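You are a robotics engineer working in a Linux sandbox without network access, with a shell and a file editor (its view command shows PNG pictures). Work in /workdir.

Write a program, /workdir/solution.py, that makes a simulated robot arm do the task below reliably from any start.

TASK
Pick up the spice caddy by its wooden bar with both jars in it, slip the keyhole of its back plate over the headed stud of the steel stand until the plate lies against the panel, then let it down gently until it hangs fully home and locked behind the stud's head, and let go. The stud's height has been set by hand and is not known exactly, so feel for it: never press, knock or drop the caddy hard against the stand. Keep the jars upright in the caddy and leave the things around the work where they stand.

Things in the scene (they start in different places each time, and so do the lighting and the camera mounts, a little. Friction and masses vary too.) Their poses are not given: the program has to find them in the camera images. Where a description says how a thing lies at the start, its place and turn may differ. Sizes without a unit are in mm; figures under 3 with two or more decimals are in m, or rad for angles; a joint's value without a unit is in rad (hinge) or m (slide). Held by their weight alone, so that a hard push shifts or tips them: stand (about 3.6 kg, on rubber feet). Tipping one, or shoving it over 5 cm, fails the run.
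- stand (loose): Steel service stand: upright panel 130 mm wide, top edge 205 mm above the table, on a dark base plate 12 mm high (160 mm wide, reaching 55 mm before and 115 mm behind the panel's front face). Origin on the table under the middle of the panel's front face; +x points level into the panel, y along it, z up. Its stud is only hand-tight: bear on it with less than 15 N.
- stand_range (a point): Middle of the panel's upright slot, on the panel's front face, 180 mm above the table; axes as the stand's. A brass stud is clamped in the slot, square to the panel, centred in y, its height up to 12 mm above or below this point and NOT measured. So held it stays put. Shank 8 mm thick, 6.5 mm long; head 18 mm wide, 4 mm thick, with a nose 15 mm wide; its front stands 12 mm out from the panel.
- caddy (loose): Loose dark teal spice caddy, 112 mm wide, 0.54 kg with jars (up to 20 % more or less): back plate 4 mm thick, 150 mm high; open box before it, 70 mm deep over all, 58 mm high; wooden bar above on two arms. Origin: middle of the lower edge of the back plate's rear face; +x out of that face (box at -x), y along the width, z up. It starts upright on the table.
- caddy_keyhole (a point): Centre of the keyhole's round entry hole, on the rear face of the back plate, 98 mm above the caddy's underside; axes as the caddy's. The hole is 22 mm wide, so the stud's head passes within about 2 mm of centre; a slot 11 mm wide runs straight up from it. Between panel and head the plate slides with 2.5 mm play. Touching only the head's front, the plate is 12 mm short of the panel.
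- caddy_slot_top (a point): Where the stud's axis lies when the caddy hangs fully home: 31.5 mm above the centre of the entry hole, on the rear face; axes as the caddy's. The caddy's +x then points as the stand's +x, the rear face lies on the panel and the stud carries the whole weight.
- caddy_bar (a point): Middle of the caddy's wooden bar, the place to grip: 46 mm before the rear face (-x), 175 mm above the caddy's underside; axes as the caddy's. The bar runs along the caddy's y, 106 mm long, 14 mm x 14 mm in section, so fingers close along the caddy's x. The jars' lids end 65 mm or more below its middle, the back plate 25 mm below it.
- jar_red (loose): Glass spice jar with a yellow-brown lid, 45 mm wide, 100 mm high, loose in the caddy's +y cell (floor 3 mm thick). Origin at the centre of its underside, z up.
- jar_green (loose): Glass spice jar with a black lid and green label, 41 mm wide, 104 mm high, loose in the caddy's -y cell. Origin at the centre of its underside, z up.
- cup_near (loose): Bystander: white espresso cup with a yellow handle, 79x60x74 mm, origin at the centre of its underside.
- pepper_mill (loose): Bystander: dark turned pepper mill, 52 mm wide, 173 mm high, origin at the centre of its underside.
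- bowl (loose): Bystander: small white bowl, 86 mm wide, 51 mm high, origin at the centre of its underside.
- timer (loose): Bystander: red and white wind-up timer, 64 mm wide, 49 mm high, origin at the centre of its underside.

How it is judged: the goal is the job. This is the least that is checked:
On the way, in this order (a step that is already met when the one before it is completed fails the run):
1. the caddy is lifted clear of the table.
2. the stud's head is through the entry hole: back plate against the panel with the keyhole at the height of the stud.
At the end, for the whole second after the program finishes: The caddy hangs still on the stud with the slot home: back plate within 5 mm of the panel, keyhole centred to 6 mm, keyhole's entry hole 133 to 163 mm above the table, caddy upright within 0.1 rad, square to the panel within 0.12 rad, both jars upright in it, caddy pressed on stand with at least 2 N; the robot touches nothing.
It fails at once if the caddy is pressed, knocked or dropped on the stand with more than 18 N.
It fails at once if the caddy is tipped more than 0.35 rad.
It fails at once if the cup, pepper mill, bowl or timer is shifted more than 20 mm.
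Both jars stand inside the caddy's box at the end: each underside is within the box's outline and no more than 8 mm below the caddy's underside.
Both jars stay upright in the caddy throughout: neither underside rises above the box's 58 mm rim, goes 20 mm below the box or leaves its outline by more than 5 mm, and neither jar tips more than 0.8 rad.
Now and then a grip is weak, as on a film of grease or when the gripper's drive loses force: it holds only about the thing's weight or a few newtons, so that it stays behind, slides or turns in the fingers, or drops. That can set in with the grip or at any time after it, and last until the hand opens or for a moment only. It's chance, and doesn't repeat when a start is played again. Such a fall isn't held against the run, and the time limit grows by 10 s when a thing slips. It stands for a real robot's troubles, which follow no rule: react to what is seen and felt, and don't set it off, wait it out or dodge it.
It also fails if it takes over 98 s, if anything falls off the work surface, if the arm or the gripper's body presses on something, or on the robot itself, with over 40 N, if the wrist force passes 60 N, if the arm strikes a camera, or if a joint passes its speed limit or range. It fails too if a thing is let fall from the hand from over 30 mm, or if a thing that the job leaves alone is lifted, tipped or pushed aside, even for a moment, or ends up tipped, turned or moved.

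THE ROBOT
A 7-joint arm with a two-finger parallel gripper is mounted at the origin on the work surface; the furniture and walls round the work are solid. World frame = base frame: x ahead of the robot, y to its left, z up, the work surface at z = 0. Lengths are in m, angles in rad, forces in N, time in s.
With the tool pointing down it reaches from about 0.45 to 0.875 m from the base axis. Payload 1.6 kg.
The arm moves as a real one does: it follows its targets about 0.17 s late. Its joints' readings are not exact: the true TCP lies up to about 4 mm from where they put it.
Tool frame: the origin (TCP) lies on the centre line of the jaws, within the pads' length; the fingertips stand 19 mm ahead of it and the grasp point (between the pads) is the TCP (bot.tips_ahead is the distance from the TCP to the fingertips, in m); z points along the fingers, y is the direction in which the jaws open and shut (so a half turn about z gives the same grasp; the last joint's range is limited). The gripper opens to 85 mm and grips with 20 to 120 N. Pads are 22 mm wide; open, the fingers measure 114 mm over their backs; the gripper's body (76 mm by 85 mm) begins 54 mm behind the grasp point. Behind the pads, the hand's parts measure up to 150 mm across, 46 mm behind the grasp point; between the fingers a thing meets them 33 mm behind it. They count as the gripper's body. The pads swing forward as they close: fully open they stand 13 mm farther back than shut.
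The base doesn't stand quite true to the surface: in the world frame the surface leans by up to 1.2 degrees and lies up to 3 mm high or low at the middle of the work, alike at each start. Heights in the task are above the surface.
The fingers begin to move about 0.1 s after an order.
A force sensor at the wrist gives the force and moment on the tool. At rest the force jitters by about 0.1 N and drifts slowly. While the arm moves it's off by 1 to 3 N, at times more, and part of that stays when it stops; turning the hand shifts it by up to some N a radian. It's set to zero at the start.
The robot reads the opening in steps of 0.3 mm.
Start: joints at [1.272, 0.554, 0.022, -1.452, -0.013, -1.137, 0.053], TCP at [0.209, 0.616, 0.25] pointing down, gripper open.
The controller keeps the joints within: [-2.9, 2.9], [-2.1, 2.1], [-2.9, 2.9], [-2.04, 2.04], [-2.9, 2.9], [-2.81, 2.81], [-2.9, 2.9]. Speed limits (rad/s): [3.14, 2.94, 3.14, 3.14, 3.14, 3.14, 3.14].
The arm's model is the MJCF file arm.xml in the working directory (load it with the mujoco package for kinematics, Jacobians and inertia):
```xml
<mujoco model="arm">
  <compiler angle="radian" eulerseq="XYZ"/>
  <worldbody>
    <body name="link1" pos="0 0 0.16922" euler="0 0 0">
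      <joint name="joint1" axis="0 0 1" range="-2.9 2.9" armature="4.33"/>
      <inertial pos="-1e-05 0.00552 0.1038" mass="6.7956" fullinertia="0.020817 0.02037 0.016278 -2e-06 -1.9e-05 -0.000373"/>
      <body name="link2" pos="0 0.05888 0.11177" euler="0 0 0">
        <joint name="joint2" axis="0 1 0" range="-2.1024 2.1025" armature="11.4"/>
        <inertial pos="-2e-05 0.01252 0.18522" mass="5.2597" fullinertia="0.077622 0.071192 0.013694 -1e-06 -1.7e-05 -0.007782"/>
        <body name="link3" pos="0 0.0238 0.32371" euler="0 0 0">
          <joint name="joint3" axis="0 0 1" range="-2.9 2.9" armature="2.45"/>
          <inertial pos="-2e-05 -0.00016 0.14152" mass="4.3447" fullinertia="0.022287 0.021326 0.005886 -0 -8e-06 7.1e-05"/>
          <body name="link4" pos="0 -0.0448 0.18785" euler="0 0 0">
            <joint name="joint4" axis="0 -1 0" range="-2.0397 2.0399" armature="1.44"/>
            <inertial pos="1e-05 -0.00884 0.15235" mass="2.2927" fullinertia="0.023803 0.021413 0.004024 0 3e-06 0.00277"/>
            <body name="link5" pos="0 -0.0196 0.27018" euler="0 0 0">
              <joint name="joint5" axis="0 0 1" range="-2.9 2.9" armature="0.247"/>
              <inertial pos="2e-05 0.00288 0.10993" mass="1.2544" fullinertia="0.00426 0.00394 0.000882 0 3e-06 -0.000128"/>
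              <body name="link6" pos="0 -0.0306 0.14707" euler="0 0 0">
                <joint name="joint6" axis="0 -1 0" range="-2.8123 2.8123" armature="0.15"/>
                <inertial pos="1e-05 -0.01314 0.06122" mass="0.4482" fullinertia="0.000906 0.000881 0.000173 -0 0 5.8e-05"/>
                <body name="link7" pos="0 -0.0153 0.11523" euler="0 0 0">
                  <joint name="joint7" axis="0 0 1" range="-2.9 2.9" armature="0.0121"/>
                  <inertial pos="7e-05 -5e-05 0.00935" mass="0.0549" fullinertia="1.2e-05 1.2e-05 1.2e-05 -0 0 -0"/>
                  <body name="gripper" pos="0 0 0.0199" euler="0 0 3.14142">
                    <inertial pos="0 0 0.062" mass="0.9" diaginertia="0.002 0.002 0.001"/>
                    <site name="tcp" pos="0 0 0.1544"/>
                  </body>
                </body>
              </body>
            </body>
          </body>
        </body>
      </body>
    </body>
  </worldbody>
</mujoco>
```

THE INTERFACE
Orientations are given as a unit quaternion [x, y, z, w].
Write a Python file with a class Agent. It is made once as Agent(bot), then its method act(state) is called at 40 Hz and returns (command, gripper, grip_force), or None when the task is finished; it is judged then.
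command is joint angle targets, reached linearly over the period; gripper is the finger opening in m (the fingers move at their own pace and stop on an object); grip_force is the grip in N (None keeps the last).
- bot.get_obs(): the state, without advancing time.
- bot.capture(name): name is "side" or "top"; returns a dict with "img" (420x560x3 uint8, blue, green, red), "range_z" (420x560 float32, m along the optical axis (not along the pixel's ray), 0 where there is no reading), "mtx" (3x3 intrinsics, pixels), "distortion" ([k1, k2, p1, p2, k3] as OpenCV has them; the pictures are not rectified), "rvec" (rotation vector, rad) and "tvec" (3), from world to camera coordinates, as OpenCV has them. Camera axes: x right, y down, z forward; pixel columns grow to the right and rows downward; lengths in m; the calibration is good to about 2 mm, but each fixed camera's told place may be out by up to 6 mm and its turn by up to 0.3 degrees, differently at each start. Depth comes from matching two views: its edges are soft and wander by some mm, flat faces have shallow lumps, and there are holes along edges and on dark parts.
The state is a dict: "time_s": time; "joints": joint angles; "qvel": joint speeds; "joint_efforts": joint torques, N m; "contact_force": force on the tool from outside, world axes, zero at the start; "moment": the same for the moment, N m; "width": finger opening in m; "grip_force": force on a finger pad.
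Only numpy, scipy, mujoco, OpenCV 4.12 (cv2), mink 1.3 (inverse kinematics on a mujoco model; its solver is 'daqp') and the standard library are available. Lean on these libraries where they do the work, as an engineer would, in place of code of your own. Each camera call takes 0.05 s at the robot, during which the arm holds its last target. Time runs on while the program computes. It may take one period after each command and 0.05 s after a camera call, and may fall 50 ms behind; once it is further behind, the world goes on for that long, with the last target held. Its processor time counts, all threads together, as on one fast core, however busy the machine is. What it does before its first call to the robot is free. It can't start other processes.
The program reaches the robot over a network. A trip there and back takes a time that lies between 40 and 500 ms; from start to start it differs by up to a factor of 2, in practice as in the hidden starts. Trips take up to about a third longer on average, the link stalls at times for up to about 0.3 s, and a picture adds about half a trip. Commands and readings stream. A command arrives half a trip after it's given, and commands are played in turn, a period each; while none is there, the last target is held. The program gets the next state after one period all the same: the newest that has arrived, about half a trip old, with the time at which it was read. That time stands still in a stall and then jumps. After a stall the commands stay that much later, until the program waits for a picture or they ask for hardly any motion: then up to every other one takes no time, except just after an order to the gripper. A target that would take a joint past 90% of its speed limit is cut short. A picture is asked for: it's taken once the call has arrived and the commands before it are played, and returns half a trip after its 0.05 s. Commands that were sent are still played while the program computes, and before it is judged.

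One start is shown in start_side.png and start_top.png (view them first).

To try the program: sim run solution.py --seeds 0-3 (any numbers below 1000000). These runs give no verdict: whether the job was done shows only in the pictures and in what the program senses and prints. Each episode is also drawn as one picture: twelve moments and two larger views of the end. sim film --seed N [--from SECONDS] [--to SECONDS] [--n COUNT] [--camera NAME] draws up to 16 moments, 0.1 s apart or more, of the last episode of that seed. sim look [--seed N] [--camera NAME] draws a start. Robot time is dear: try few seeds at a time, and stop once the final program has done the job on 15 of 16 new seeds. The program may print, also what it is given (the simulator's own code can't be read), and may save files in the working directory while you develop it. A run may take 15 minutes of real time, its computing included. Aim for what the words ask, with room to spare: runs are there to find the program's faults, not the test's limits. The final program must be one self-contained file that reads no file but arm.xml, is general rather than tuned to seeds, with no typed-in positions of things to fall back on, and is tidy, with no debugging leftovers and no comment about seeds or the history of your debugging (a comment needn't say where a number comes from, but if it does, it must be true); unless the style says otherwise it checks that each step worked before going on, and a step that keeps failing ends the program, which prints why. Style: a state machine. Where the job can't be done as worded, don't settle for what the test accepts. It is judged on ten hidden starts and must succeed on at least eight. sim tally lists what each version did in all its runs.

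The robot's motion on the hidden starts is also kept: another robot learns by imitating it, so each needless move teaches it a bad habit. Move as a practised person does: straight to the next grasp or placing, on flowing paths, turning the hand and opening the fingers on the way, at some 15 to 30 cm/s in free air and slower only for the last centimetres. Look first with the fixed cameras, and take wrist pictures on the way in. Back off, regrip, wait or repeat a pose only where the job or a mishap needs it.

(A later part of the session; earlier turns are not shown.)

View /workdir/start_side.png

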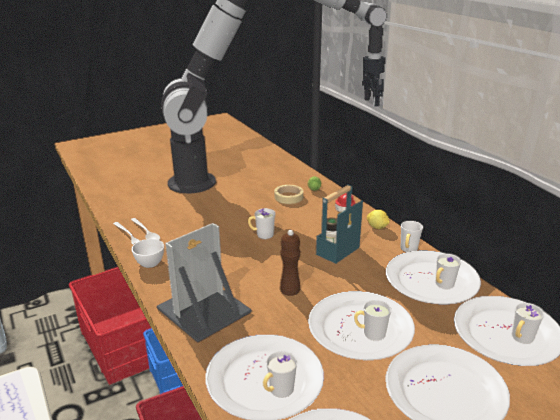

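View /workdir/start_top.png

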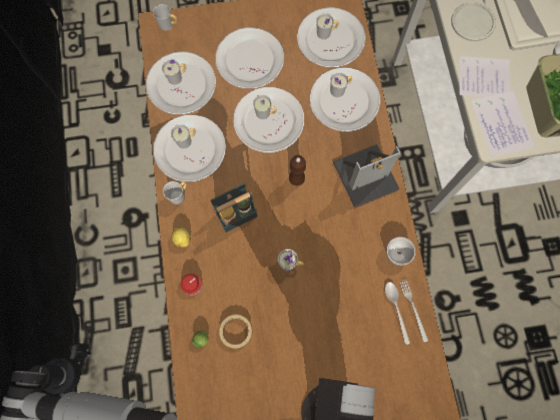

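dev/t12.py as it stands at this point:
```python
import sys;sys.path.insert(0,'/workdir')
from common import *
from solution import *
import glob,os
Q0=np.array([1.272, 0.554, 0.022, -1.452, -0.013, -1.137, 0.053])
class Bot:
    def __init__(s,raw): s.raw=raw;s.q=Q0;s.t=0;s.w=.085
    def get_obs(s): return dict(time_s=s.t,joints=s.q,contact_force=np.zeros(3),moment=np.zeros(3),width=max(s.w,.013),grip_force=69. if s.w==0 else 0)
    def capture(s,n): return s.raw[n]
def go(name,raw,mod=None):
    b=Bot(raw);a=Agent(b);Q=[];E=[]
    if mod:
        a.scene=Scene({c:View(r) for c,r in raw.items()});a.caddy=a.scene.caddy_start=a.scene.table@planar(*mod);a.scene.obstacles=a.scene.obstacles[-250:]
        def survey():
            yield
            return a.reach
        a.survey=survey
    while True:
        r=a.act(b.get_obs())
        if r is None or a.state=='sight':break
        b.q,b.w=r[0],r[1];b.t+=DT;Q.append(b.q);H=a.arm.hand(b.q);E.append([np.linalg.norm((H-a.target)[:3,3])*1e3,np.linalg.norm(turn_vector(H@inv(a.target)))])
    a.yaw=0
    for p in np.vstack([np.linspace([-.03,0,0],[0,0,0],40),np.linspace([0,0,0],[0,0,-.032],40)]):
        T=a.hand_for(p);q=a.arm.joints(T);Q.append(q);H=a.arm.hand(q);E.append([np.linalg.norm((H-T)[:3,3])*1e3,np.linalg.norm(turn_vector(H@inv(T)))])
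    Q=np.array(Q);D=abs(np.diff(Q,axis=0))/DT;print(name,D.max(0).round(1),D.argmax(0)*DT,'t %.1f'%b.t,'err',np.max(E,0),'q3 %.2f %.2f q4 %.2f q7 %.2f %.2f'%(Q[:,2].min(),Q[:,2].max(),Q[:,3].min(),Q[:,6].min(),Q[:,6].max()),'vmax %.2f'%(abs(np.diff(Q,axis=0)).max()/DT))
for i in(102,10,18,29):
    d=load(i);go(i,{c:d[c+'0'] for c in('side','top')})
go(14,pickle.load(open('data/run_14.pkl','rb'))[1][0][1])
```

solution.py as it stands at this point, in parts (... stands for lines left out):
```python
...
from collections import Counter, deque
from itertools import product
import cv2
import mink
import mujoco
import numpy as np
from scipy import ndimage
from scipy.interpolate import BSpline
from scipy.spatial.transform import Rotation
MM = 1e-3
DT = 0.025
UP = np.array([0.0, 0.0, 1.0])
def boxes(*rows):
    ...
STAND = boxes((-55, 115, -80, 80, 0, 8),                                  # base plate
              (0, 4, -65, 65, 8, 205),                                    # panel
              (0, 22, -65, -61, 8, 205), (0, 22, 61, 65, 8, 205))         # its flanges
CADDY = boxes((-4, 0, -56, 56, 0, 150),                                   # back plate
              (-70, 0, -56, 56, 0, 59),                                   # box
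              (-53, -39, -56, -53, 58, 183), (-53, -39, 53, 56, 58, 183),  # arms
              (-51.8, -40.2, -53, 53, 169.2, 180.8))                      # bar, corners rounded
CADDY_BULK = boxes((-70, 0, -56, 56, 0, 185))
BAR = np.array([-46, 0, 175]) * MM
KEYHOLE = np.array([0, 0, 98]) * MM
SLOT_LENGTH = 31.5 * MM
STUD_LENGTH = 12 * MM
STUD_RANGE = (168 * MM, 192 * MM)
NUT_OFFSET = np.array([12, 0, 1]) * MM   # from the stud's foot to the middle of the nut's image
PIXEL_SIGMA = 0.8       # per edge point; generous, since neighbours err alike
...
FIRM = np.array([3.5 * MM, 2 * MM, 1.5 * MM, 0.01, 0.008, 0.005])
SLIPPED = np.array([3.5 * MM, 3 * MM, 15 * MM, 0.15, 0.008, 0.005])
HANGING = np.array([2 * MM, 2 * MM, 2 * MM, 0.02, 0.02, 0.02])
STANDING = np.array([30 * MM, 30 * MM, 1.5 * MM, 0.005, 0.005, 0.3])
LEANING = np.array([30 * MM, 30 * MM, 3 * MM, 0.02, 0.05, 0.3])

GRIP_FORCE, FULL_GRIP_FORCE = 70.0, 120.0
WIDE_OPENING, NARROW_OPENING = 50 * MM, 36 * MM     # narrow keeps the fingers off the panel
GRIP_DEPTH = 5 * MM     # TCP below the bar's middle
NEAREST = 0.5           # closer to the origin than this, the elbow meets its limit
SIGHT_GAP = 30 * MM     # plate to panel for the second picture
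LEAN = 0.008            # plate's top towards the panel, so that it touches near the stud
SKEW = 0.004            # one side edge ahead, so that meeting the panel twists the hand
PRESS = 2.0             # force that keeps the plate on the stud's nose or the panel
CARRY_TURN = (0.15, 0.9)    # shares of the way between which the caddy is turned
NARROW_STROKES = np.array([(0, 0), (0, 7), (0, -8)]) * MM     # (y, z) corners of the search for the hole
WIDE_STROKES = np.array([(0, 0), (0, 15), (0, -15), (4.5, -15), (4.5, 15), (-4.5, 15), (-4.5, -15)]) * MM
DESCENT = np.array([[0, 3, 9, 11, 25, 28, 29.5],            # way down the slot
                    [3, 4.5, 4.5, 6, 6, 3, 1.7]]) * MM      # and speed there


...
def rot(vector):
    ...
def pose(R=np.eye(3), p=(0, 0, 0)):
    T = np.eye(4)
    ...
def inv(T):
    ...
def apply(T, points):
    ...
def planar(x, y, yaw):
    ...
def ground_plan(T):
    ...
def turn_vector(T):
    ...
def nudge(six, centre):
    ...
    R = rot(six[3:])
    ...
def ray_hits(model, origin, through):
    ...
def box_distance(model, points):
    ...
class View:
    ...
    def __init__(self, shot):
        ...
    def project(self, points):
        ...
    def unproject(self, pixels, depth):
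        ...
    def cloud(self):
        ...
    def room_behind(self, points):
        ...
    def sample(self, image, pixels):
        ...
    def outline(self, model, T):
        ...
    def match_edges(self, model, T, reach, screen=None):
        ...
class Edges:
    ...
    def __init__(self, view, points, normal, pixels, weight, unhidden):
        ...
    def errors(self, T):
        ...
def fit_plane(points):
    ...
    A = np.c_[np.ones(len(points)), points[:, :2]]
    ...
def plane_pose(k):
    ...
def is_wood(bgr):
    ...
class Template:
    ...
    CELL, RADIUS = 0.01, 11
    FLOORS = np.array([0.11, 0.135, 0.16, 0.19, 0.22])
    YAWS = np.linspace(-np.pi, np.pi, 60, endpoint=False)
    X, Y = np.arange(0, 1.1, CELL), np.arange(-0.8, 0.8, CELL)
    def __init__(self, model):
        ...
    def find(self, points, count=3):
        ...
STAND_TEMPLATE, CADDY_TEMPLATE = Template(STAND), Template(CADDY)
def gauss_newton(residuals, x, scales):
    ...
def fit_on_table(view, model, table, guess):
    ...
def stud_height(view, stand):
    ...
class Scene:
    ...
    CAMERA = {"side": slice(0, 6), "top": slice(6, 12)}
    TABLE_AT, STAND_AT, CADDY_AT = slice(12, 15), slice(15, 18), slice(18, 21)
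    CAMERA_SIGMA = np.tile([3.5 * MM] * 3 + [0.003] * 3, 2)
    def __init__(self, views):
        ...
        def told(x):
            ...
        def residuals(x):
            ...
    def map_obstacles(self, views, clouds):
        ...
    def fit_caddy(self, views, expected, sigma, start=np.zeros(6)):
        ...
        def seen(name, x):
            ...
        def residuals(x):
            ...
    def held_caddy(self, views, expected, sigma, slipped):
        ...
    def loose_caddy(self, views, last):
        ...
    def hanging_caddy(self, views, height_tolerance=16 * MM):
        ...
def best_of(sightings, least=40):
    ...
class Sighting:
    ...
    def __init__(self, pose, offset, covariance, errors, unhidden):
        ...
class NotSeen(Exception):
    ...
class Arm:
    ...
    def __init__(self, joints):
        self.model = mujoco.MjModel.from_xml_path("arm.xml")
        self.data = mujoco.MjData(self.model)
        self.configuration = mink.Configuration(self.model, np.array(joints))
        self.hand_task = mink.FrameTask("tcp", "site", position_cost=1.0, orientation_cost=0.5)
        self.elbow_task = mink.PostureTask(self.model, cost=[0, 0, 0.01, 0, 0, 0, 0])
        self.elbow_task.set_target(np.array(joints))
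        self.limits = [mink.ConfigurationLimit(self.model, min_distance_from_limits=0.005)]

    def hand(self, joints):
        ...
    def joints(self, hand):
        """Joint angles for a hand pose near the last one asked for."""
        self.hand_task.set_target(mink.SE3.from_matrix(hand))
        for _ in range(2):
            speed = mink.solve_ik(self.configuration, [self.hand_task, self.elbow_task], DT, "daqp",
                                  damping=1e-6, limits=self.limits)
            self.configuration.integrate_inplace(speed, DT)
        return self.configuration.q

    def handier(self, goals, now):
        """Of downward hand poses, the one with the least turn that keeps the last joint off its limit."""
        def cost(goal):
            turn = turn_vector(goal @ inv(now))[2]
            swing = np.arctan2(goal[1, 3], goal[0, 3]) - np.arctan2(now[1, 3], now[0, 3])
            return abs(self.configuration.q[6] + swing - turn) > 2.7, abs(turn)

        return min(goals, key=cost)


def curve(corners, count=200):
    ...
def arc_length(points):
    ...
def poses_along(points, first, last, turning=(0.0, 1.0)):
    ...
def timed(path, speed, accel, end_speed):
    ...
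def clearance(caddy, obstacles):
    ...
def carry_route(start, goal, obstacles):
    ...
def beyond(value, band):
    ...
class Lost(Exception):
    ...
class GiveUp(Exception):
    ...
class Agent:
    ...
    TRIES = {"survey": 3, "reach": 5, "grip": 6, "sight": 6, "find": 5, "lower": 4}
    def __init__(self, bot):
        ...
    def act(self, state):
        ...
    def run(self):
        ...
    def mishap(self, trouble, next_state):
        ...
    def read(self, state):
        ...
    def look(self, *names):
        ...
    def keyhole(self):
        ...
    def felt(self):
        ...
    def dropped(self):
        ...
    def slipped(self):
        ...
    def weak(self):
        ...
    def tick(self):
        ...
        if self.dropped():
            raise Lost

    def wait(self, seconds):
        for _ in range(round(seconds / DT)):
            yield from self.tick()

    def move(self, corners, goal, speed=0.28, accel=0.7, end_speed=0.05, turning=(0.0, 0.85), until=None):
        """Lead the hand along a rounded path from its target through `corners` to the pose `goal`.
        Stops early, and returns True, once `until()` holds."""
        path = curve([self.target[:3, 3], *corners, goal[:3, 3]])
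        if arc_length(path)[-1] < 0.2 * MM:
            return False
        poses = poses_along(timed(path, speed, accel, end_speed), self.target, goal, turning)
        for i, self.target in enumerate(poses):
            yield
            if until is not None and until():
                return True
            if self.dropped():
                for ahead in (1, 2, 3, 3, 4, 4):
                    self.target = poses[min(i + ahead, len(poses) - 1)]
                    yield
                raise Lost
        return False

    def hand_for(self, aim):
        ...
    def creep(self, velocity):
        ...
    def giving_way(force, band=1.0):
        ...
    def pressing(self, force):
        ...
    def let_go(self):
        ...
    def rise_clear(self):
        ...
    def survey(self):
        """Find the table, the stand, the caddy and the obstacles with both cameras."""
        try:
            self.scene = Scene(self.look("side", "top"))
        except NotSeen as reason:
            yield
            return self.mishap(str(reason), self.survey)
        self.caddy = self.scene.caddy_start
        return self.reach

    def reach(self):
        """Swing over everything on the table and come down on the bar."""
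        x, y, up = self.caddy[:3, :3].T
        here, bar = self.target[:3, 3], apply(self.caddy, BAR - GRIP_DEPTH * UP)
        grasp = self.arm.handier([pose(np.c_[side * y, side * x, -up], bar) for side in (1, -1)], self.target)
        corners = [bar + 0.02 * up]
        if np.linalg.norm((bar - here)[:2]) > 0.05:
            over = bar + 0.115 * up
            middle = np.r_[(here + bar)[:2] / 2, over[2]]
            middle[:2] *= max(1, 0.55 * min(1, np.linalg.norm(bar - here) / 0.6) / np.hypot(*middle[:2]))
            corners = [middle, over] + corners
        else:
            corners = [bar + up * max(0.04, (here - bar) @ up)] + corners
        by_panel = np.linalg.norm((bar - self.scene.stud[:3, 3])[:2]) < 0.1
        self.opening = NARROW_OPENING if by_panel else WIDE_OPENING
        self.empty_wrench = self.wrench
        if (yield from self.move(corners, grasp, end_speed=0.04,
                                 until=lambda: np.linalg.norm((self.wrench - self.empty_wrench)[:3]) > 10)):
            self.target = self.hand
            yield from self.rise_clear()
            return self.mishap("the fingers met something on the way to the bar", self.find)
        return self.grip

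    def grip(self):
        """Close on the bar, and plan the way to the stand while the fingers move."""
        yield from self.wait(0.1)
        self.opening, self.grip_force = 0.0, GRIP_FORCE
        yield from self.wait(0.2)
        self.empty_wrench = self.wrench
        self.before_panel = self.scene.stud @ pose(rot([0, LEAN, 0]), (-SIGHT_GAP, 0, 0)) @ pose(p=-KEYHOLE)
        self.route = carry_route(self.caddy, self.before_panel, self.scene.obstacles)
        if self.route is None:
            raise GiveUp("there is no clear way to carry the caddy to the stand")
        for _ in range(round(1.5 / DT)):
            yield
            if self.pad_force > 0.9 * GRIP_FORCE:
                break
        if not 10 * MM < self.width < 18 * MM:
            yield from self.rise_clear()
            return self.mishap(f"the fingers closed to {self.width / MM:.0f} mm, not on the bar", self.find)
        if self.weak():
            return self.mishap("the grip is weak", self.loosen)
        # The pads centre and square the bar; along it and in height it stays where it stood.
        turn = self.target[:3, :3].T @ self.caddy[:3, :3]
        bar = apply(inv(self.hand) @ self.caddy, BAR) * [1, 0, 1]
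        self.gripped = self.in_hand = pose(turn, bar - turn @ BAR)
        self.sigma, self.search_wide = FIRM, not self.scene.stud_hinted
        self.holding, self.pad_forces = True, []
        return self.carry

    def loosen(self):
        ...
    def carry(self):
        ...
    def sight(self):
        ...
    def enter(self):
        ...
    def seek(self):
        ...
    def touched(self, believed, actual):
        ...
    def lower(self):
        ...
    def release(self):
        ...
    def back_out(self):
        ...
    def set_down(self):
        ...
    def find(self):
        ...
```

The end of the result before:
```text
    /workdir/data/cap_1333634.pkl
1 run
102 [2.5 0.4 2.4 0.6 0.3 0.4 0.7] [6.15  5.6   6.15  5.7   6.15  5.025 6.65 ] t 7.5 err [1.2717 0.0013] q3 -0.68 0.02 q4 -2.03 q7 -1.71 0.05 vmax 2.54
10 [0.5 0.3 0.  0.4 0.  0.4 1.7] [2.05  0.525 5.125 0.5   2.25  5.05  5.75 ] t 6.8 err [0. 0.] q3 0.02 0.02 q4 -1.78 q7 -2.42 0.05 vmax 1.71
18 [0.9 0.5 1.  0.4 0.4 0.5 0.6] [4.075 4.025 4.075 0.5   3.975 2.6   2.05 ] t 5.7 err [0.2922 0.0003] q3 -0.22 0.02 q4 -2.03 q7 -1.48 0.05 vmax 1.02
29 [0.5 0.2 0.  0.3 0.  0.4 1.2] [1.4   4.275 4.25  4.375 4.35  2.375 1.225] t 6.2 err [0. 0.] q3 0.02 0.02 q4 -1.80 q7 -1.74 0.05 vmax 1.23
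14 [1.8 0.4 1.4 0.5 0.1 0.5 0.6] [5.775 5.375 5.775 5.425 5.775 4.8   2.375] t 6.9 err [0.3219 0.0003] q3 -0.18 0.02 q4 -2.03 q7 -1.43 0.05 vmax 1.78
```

```bash
cd /workdir; python - <<'E'
from solution import *
Q0=np.array([1.272, 0.554, 0.022, -1.452, -0.013, -1.137, 0.053])
for z in(.17,.26):
    A=Arm(Q0);T=A.hand(Q0)
    for p in np.linspace(T[:3,3],[.6,0,z],60): T[:3,3]=p;A.joints(T)
    o=[]
    for i,d in enumerate(np.arange(.55,.43,-.001)):
        T[:3,3]=[np.sqrt(d*d-z*z),0,z];q=A.joints(T)
        if i%10==0 and d<.505:o.append((round(d,3),round(q[2],2)))
    print(z,np.array(o).T)
s=open('solution.py').read()
def rep(a,b):
    global s
    assert s.count(a)==1,(s.count(a),a); s=s.replace(a,b)
rep("        self.elbow_task.set_target(np.array(joints))\n","        self.swing = joints[2]      # wished angle of joint 3, which swings the elbow out to the side\n")
rep("        self.hand_task.set_target(mink.SE3.from_matrix(hand))\n","        self.hand_task.set_target(mink.SE3.from_matrix(hand))\n        self.elbow_task.set_target(self.swing * np.eye(7)[2])\n")
rep("    def handier",'''    def swing_for(self, distance):
        """A swing that lets the downward hand come this near the origin without the elbow meeting its limit."""
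        return self.swing if distance >= NEAREST else min(self.swing, max(-15 * (NEAREST - distance), -1.0))

    def handier''')
rep("closer to the origin than this, the elbow meets its limit","closer to the origin than this, the elbow has to swing out")
rep('''turning=(0.0, 0.85), until=None):
        """Lead the hand along a rounded path from its target through `corners` to the pose `goal`.
        Stops early''','''turning=(0.0, 0.85),
             swing=None, until=None):
        """Lead the hand along a rounded path from its target through `corners` to the pose `goal`,
        and the elbow to `swing`. Stops early''')
rep('''        if arc_length(path)[-1] < 0.2 * MM:
            return False
''','''        length = arc_length(path)[-1]
        if length < 0.2 * MM:
            return False
        steepest_turn = 1.5 * np.linalg.norm(turn_vector(goal @ inv(self.target))) / (turning[1] - turning[0])
        speed = min(speed, TURN_RATE * length / (steepest_turn + 1e-9))
''')
rep('''        for i, self.target in enumerate(poses):
''','''        swings = np.interp(arc_length(poses[:, :3, 3]), (0, 0.8 * length),
                           (self.arm.swing, self.arm.swing if swing is None else swing))
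        for i in range(len(poses)):
            self.target, self.arm.swing = poses[i], swings[i]
''')
rep("CARRY_TURN = ","TURN_RATE = 1.1         # of the hand, at most\nCARRY_TURN = ")
rep("        self.before_panel = self.scene.stud @ pose(rot([0, LEAN, 0]), (-SIGHT_GAP, 0, 0)) @ pose(p=-KEYHOLE)\n","")
rep("        self.caddy = self.scene.caddy_start\n","        self.caddy = self.scene.caddy_start\n        self.before_panel = self.scene.stud @ pose(rot([0, LEAN, 0]), (-SIGHT_GAP, 0, 0)) @ pose(p=-KEYHOLE)\n")
rep('''        if (yield from self.move(corners, grasp, end_speed=0.04,
''','''        nearest = min(np.linalg.norm(bar) - 0.01, np.linalg.norm(apply(self.before_panel, BAR)) - 0.02)
        if (yield from self.move(corners, grasp, end_speed=0.04, swing=self.arm.swing_for(nearest),
''')
open('solution.py','w').write(s)
E
python dev/t12.py; python dev/t11.py | awk '{print $1,$3,$NF}' | paste -s; awk 'length>120{print FNR}' solution.py
```

```text
0.17 [[ 0.5   0.49  0.48  0.47  0.46  0.45  0.44  0.43]
 [ 0.02 -0.03 -0.15 -0.27 -0.39 -0.51 -0.64 -0.77]]
0.26 [[ 0.5   0.49  0.48  0.47  0.46  0.45  0.44  0.43]
 [ 0.02 -0.01 -0.15 -0.3  -0.45 -0.61 -0.79 -0.98]]
102 [0.8 0.5 0.3 0.6 0.4 0.3 1. ] [6.4   6.025 0.675 5.75  6.1   5.8   6.35 ] t 7.5 err [0. 0.] q3 -0.86 0.02 q4 -2.01 q7 -2.26 0.05 vmax 0.96
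10 [0.5 0.3 0.  0.4 0.  0.4 1.5] [2.05  0.525 5.125 0.5   2.25  5.05  5.8  ] t 6.9 err [0. 0.] q3 0.02 0.02 q4 -1.78 q7 -2.42 0.05 vmax 1.46
18 [0.6 0.3 0.3 0.3 0.3 0.4 0.8] [2.175 4.025 0.6   0.5   4.    4.05  2.125] t 5.7 err [0. 0.] q3 -0.52 0.02 q4 -1.97 q7 -1.75 0.05 vmax 0.77
29 [0.5 0.2 0.  0.3 0.  0.4 1.2] [1.4   4.275 4.25  4.375 4.35  2.375 1.225] t 6.2 err [0. 0.] q3 0.02 0.02 q4 -1.80 q7 -1.74 0.05 vmax 1.23
14 [0.6 0.5 0.2 0.6 0.2 0.4 0.7] [5.975 5.375 0.625 5.425 5.525 4.825 2.675] t 6.9 err [0. 0.] q3 -0.49 0.02 q4 -1.99 q7 -1.67 0.05 vmax 0.70
0 7.8 0.97	1 6.6 0.89	2 7.6 0.61	3 6.5 0.67	4 7.2 0.70	5 6.9 0.66	10 6.9 1.46	14 6.0 0.86	15 8.4 0.82	16 6.2 0.76	17 7.3 0.72	18 5.7 0.77	19 6.0 0.59	20 6.4 1.12	21 7.6 0.58	22 6.4 0.98	23 7.2 0.59	24 6.5 1.19	25 7.3 0.89	26 8.0 0.55	27 6.3 0.74	28 7.8 1.02	29 6.2 1.23	30 6.7 0.72	31 6.5 0.90	32 6.4 1.08	33 6.2 0.69	14 6.9 0.70	16 6.1 1.33
Traceback (most recent call last):
  File "/workdir/dev/t11.py", line 31, in <module>
    for m in((.47,-.3,.8),(.46,-.05,0),(.7,-.28,.8)): go(m,raw,m)
                                                      ~~^^^^^^^^^
  File "/workdir/dev/t11.py", line 19, in go
    r=a.act(b.get_obs())
  File "/workdir/solution.py", line 666, in act
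    next(self.machine)
    ~~~~^^^^^^^^^^^^^^
  File "/workdir/solution.py", line 681, in run
    state = yield from state()
            ^^^^^^^^^^^^^^^^^^
  File "/workdir/solution.py", line 826, in reach
    nearest = min(np.linalg.norm(bar) - 0.01, np.linalg.norm(apply(self.before_panel, BAR)) - 0.02)
                                                                   ^^^^^^^^^^^^^^^^^
AttributeError: 'Agent' object has no attribute 'before_panel'
```

```bash
cd /workdir; python - <<'E'
s=open('solution.py').read()
def rep(a,b):
    global s
    assert s.count(a)==1,(s.count(a),a); s=s.replace(a,b)
rep("def handier(self, goals, now):","def handier(self, goals, now, swing):")
rep('''            swing = np.arctan2(goal[1, 3], goal[0, 3]) - np.arctan2(now[1, 3], now[0, 3])
            return abs(self.configuration.q[6] + swing - turn) > 2.7, abs(turn)
''','''            around = np.arctan2(goal[1, 3], goal[0, 3]) - np.arctan2(now[1, 3], now[0, 3])
            last_joint = self.configuration.q[6] + around - turn + 0.75 * (swing - self.swing)
            return abs(last_joint) > 2.7, abs(turn)
''')
rep('''        nearest = min(np.linalg.norm(bar) - 0.01, np.linalg.norm(apply(self.before_panel, BAR)) - 0.02)
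''','')
rep('''        grasp = self.arm.handier([pose(np.c_[side * y, side * x, -up], bar) for side in (1, -1)], self.target)
''','''        nearest = min(np.linalg.norm(bar) - 0.01, np.linalg.norm(apply(self.before_panel, BAR)) - 0.02)
        swing = self.arm.swing_for(nearest)
        grasp = self.arm.handier([pose(np.c_[side * y, side * x, -up], bar) for side in (1, -1)], self.target, swing)
''')
rep("swing=self.arm.swing_for(nearest),","swing=swing,")
open('solution.py','w').write(s)
E
sed -i 's/a.scene.obstacles=a.scene.obstacles\[-250:\]/&;a.before_panel=a.scene.stud@pose(p=-KEYHOLE-[.03,0,0])/' dev/t12.py; sed -i '/^for i in(102/,$d' dev/t12.py; cat >> dev/t12.py <<'E'
d=load(102);raw={c:d[c+'0'] for c in('side','top')}
for m in((.5,-.3,.8),(.55,-.27,.3),(.55,-.27,.0),(.65,-.2,.25),(.65,-.2,-.8),(.47,-.12,.4)): go(m,raw,m)
E
python dev/t12.py | sed 's/\[.*\] t/ t/'; awk 'length>120{print FNR}' solution.py; sim run solution.py --seeds 102; sim run solution.py --seeds 200-204
```

```text
(0.5, -0.3, 0.8)  t 8.4 err [0. 0.] q3 -0.87 0.02 q4 -2.02 q7 -0.35 1.82 vmax 1.61
(0.55, -0.27, 0.3)  t 8.4 err [0. 0.] q3 -0.87 0.02 q4 -2.00 q7 -0.04 1.81 vmax 1.23
(0.55, -0.27, 0.0)  t 8.1 err [0. 0.] q3 -0.87 0.02 q4 -2.00 q7 -2.57 0.05 vmax 1.00
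(0.65, -0.2, 0.25)  t 8.5 err [0. 0.] q3 -0.87 0.02 q4 -2.01 q7 -0.03 1.76 vmax 1.06
(0.65, -0.2, -0.8)  t 8.0 err [0. 0.] q3 -0.87 0.02 q4 -2.02 q7 -1.60 0.05 vmax 0.77
(0.47, -0.12, 0.4)  t 7.6 err [0. 0.] q3 -0.87 0.02 q4 -2.00 q7 -0.02 1.89 vmax 1.56
seed 102: ran (25.72 s, 0.37 s of it while the program computed)
  peaks (forces smoothed over 0.04 s; joint_speed as a share of its limit): {'wrist_N': 7.08, 'joint_speed': 0.29}
  printed:
    done: the caddy hangs on the stud
seed 102 drawn, picture: /workdir/pics/film_58_102.png
1 run
seed 200: ran (27.42 s, 0.47 s of it while the program computed)
  peaks (forces smoothed over 0.04 s; joint_speed as a share of its limit): {'wrist_N': 8.42, 'joint_speed': 0.18}
  printed:
    done: the caddy hangs on the stud
seed 201: ran (24.67 s, 0.32 s of it while the program computed)
  peaks (forces smoothed over 0.04 s; joint_speed as a share of its limit): {'wrist_N': 6.41, 'joint_speed': 0.23}
  printed:
    done: the caddy hangs on the stud
seed 202: ran (25.98 s, 0.33 s of it while the program computed)
  peaks (forces smoothed over 0.04 s; joint_speed as a share of its limit): {'wrist_N': 7.04, 'joint_speed': 0.28}
  printed:
    done: the caddy hangs on the stud
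seed 203: ran (25.59 s, 0.41 s of it while the program computed)
  peaks (forces smoothed over 0.04 s; joint_speed as a share of its limit): {'wrist_N': 10.6, 'joint_speed': 0.36}
  printed:
    done: the caddy hangs on the stud
seed 204: ran (26.36 s, 0.4 s of it while the program computed)
  peaks (forces smoothed over 0.04 s; joint_speed as a share of its limit): {'wrist_N': 8.8, 'joint_speed': 0.23}
  printed:
    done: the caddy hangs on the stud
seed 200 drawn, picture: /workdir/pics/film_63_200.png
seed 201 drawn, picture: /workdir/pics/film_63_201.png
seed 202 drawn, picture: /workdir/pics/film_63_202.png
seed 203 drawn, picture: /workdir/pics/film_63_203.png
seed 204 drawn, picture: /workdir/pics/film_63_204.png
5 run
```

```bash
cd /workdir; sim run solution.py --seeds 205-210 | grep -v drawn
```

```text
seed 205: ran (26.42 s, 0.44 s of it while the program computed)
  peaks (forces smoothed over 0.04 s; joint_speed as a share of its limit): {'wrist_N': 7.08, 'joint_speed': 0.17}
  printed:
    done: the caddy hangs on the stud
seed 206: ran (27.27 s, 0.59 s of it while the program computed)
  peaks (forces smoothed over 0.04 s; joint_speed as a share of its limit): {'wrist_N': 7.89, 'joint_speed': 0.31}
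  printed:
    done: the caddy hangs on the stud
seed 207: ran (26.8 s, 0.48 s of it while the program computed)
  peaks (forces smoothed over 0.04 s; joint_speed as a share of its limit): {'wrist_N': 8.26, 'joint_speed': 0.17}
  printed:
    done: the caddy hangs on the stud
seed 208: ran (26.51 s, 0.33 s of it while the program computed)
  peaks (forces smoothed over 0.04 s; joint_speed as a share of its limit): {'wrist_N': 8.47, 'joint_speed': 0.39}
  printed:
    done: the caddy hangs on the stud
seed 209: ran (24.91 s, 0.53 s of it while the program computed)
  peaks (forces smoothed over 0.04 s; joint_speed as a share of its limit): {'wrist_N': 7.04, 'joint_speed': 0.26}
  printed:
    done: the caddy hangs on the stud
seed 210: ran (25.69 s, 0.55 s of it while the program computed)
  peaks (forces smoothed over 0.04 s; joint_speed as a share of its limit): {'wrist_N': 6.97, 'joint_speed': 0.3}
  printed:
    done: the caddy hangs on the stud
6 run
```

```bash
cd /workdir; sim run solution.py --seeds 211-215 | grep -v drawn; python - <<'E'
import cv2,glob,numpy as np
ims=[]
for s in range(200,216):
    im=cv2.imread(glob.glob(f'pics/film_*_{s}.png')[0])
    a=im[675:,600:][110:410,70:470];b=im[0:225,0:300][55:205,35:235]
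    t=np.hstack([cv2.resize(b,(200,150)),]);a=cv2.resize(a,(480,360));a[:150,280:]=t;cv2.putText(a,str(s),(5,20),0,.7,(0,255,255),2);ims.append(a)
cv2.imwrite('dev/a.png',np.vstack([np.hstack(ims[k:k+4]) for k in range(0,16,4)]))
E
sim tally
```

View /workdir/dev/a.png

```text
seed 211: ran (25.07 s, 0.46 s of it while the program computed)
  peaks (forces smoothed over 0.04 s; joint_speed as a share of its limit): {'wrist_N': 10.66, 'joint_speed': 0.26}
  printed:
    done: the caddy hangs on the stud
seed 212: ran (24.8 s, 0.38 s of it while the program computed)
  peaks (forces smoothed over 0.04 s; joint_speed as a share of its limit): {'wrist_N': 7.36, 'joint_speed': 0.26}
  printed:
    done: the caddy hangs on the stud
seed 213: ran (24.97 s, 0.37 s of it while the program computed)
  peaks (forces smoothed over 0.04 s; joint_speed as a share of its limit): {'wrist_N': 7.78, 'joint_speed': 0.28}
  printed:
    done: the caddy hangs on the stud
seed 214: ran (26.45 s, 0.42 s of it while the program computed)
  peaks (forces smoothed over 0.04 s; joint_speed as a share of its limit): {'wrist_N': 7.16, 'joint_speed': 0.27}
  printed:
    done: the caddy hangs on the stud
seed 215: ran (27.74 s, 0.39 s of it while the program computed)
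  peaks (forces smoothed over 0.04 s; joint_speed as a share of its limit): {'wrist_N': 7.58, 'joint_speed': 0.24}
  printed:
    6.7 s, carry: the grip weakened as the lift began
    done: the caddy hangs on the stud
5 run
versions 1-10: 43 runs
version 11, dev/loggeddrop.py: 1 runs, on seeds 27; peak wrist force 7 N, highest fall 51 mm, largest shift of a thing to be left alone 0 mm
version 12, dev/loggednohint.py: 1 runs, on seeds 33; peak wrist force 8 N, highest fall 0 mm, largest shift of a thing to be left alone 0 mm
version 13, dev/loggedwrong.py: 1 runs, on seeds 16; peak wrist force 18 N, highest fall 34 mm, largest shift of a thing to be left alone 0 mm
version 14, dev/loggedweak.py: 1 runs, on seeds 24; peak wrist force 20 N, highest fall 1 mm, largest shift of a thing to be left alone 0 mm
version 15, dev/loggedslid.py: 1 runs, on seeds 21; peak wrist force 7 N, highest fall 0 mm, largest shift of a thing to be left alone 0 mm
version 16, dev/loggedwrong.py: 1 runs, on seeds 16; peak wrist force 7 N, highest fall 1 mm, largest shift of a thing to be left alone 0 mm
version 17, dev/loggedslid.py: 1 runs, on seeds 21; peak wrist force 7 N, highest fall 0 mm, largest shift of a thing to be left alone 0 mm
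version 18, dev/loggedlate.py: 1 runs, on seeds 22; peak wrist force 8 N, highest fall 1 mm, largest shift of a thing to be left alone 0 mm
version 19, dev/loggedweak.py: 1 runs, on seeds 25; peak wrist force 13 N, highest fall 1 mm, largest shift of a thing to be left alone 0 mm
version 20, dev/loggedflip.py: 1 runs, on seeds 28; peak wrist force 8 N, highest fall 0 mm, largest shift of a thing to be left alone 0 mm
version 21, solution.py: 4 runs, on seeds 100-103; peak wrist force 8 N, highest fall 0 mm, largest shift of a thing to be left alone 0 mm
version 22, solution.py as it stands: 17 runs, on seeds 102,200-215; peak wrist force 11 N, highest fall 1 mm, largest shift of a thing to be left alone 0 mm
```

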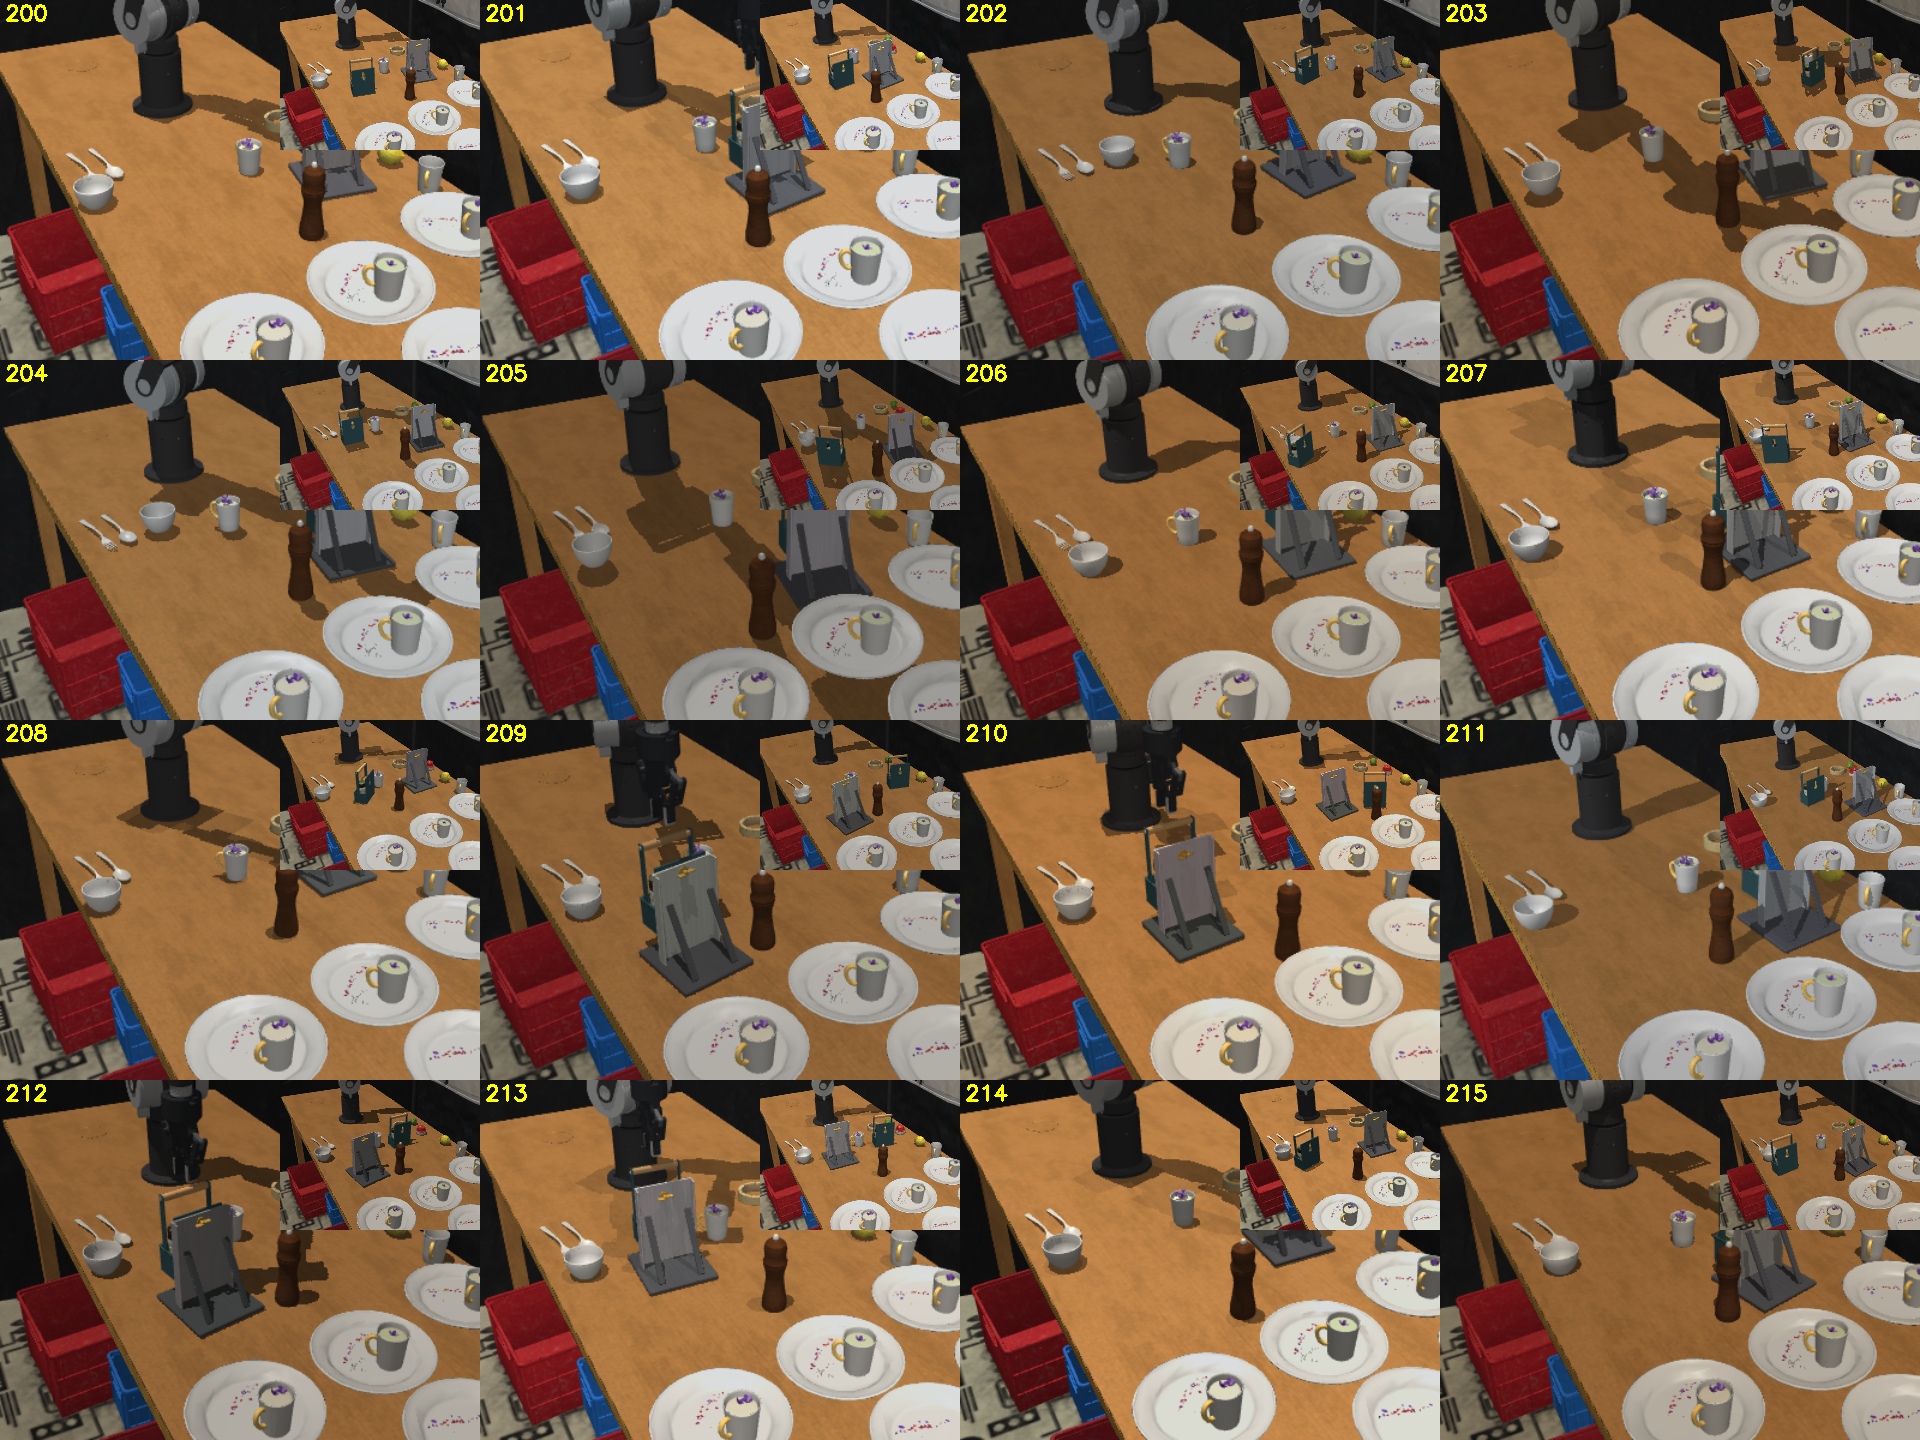

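```bash
cd /workdir; python - <<'E'
import cv2,glob,numpy as np
ims=[]
for s in range(200,216):
    im=cv2.imread(glob.glob(f'pics/film_*_{s}.png')[0])
    a=cv2.resize(im[675:,600:][120:345,130:430],(480,360),interpolation=cv2.INTER_CUBIC);cv2.putText(a,str(s),(5,20),0,.7,(0,255,255),2);ims.append(a)
cv2.imwrite('dev/a.png',np.vstack([np.hstack(ims[k:k+4]) for k in range(0,16,4)]))
E
grep -nE "seed|debug|pickle|open\(" solution.py
```

View /workdir/dev/a.png

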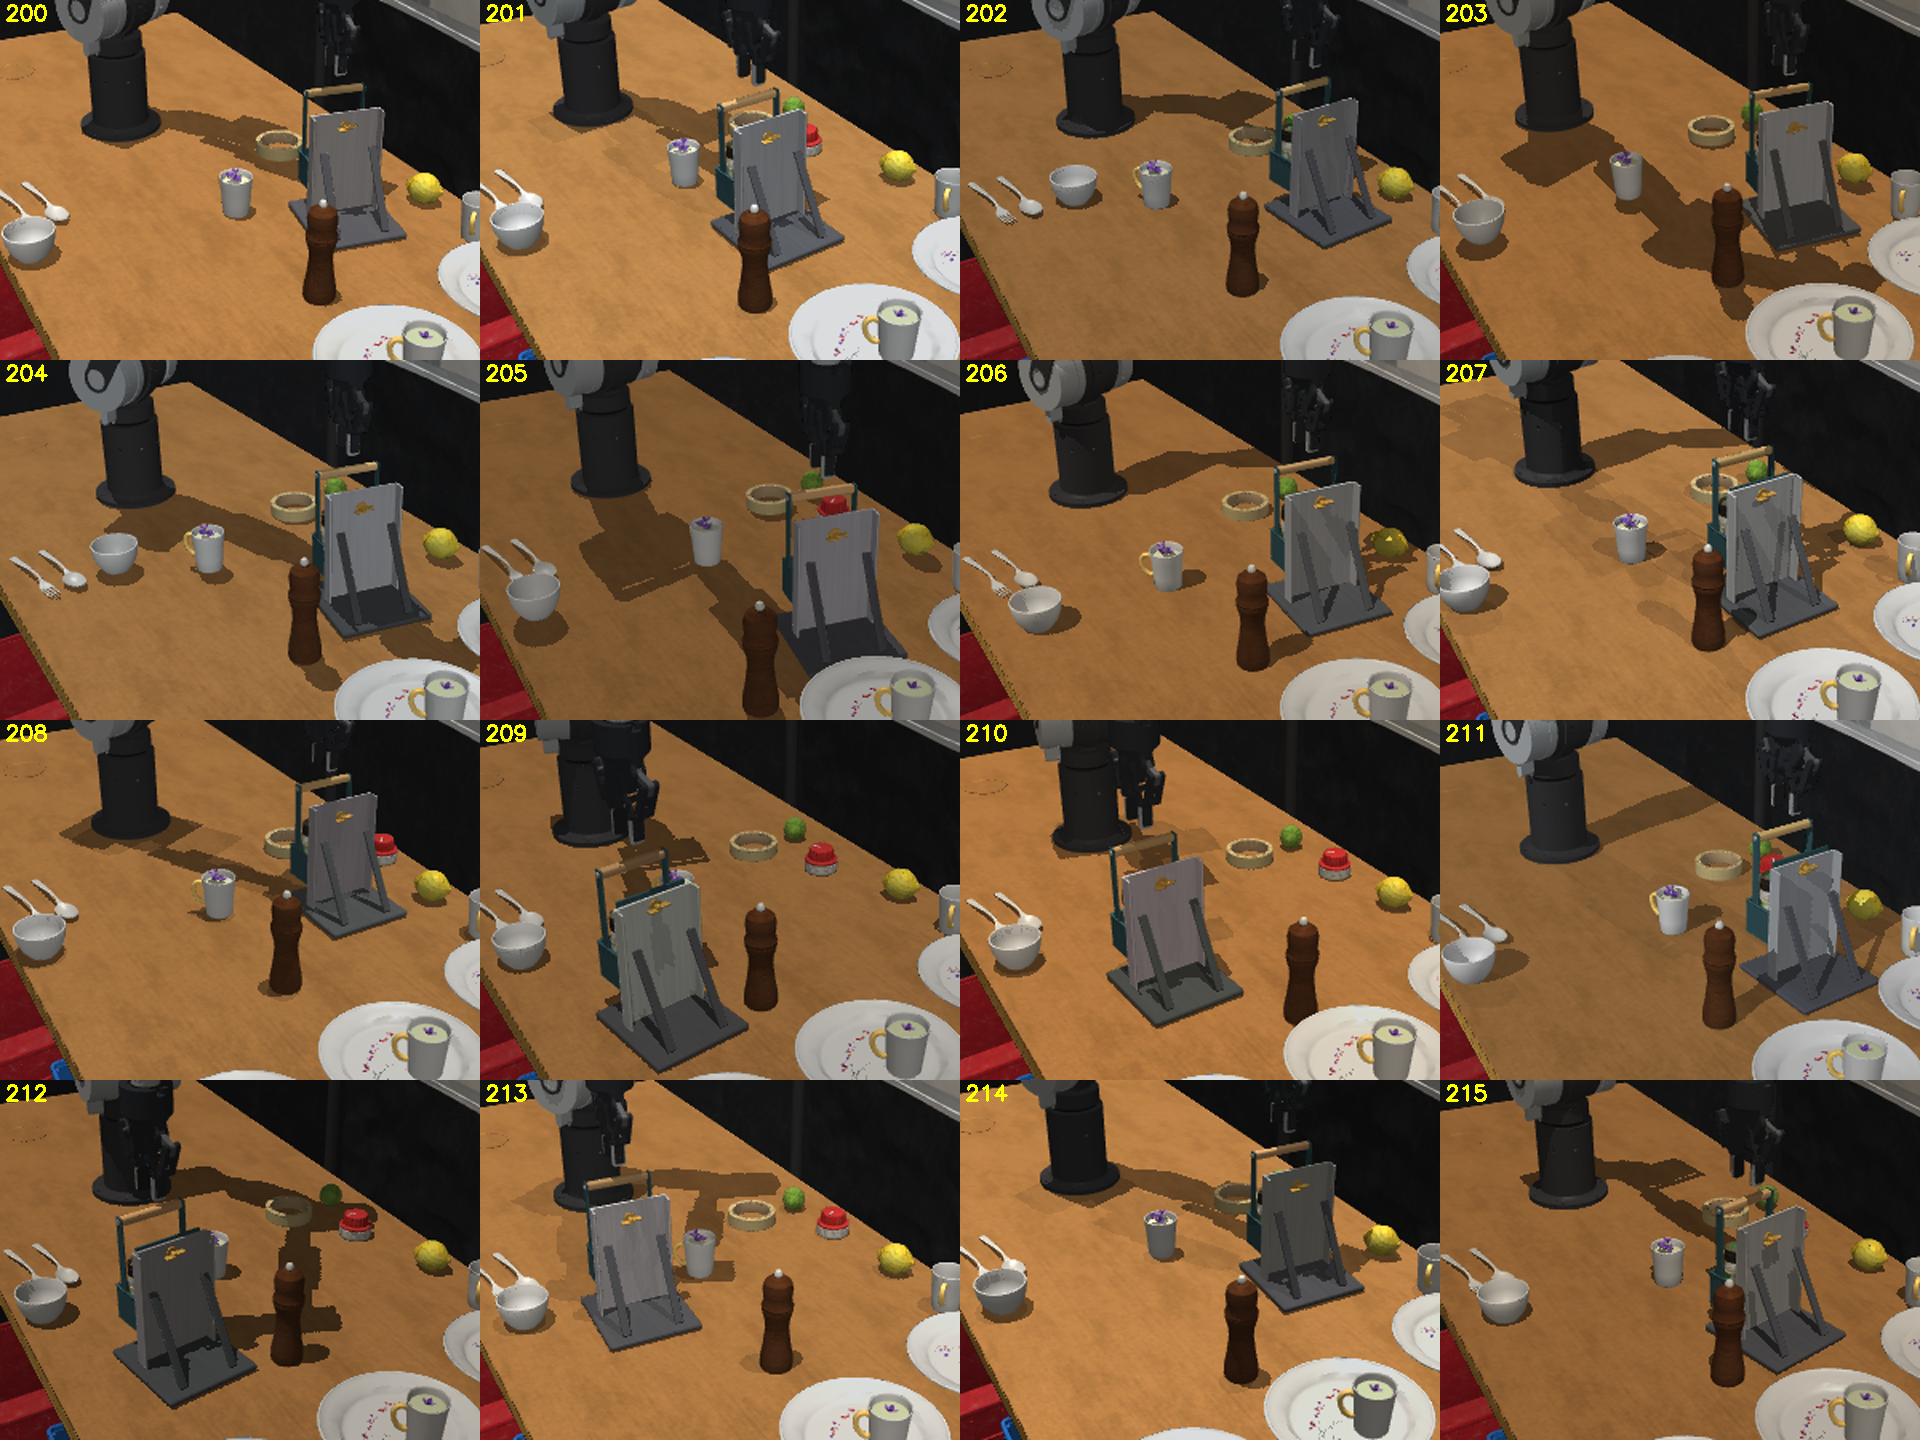

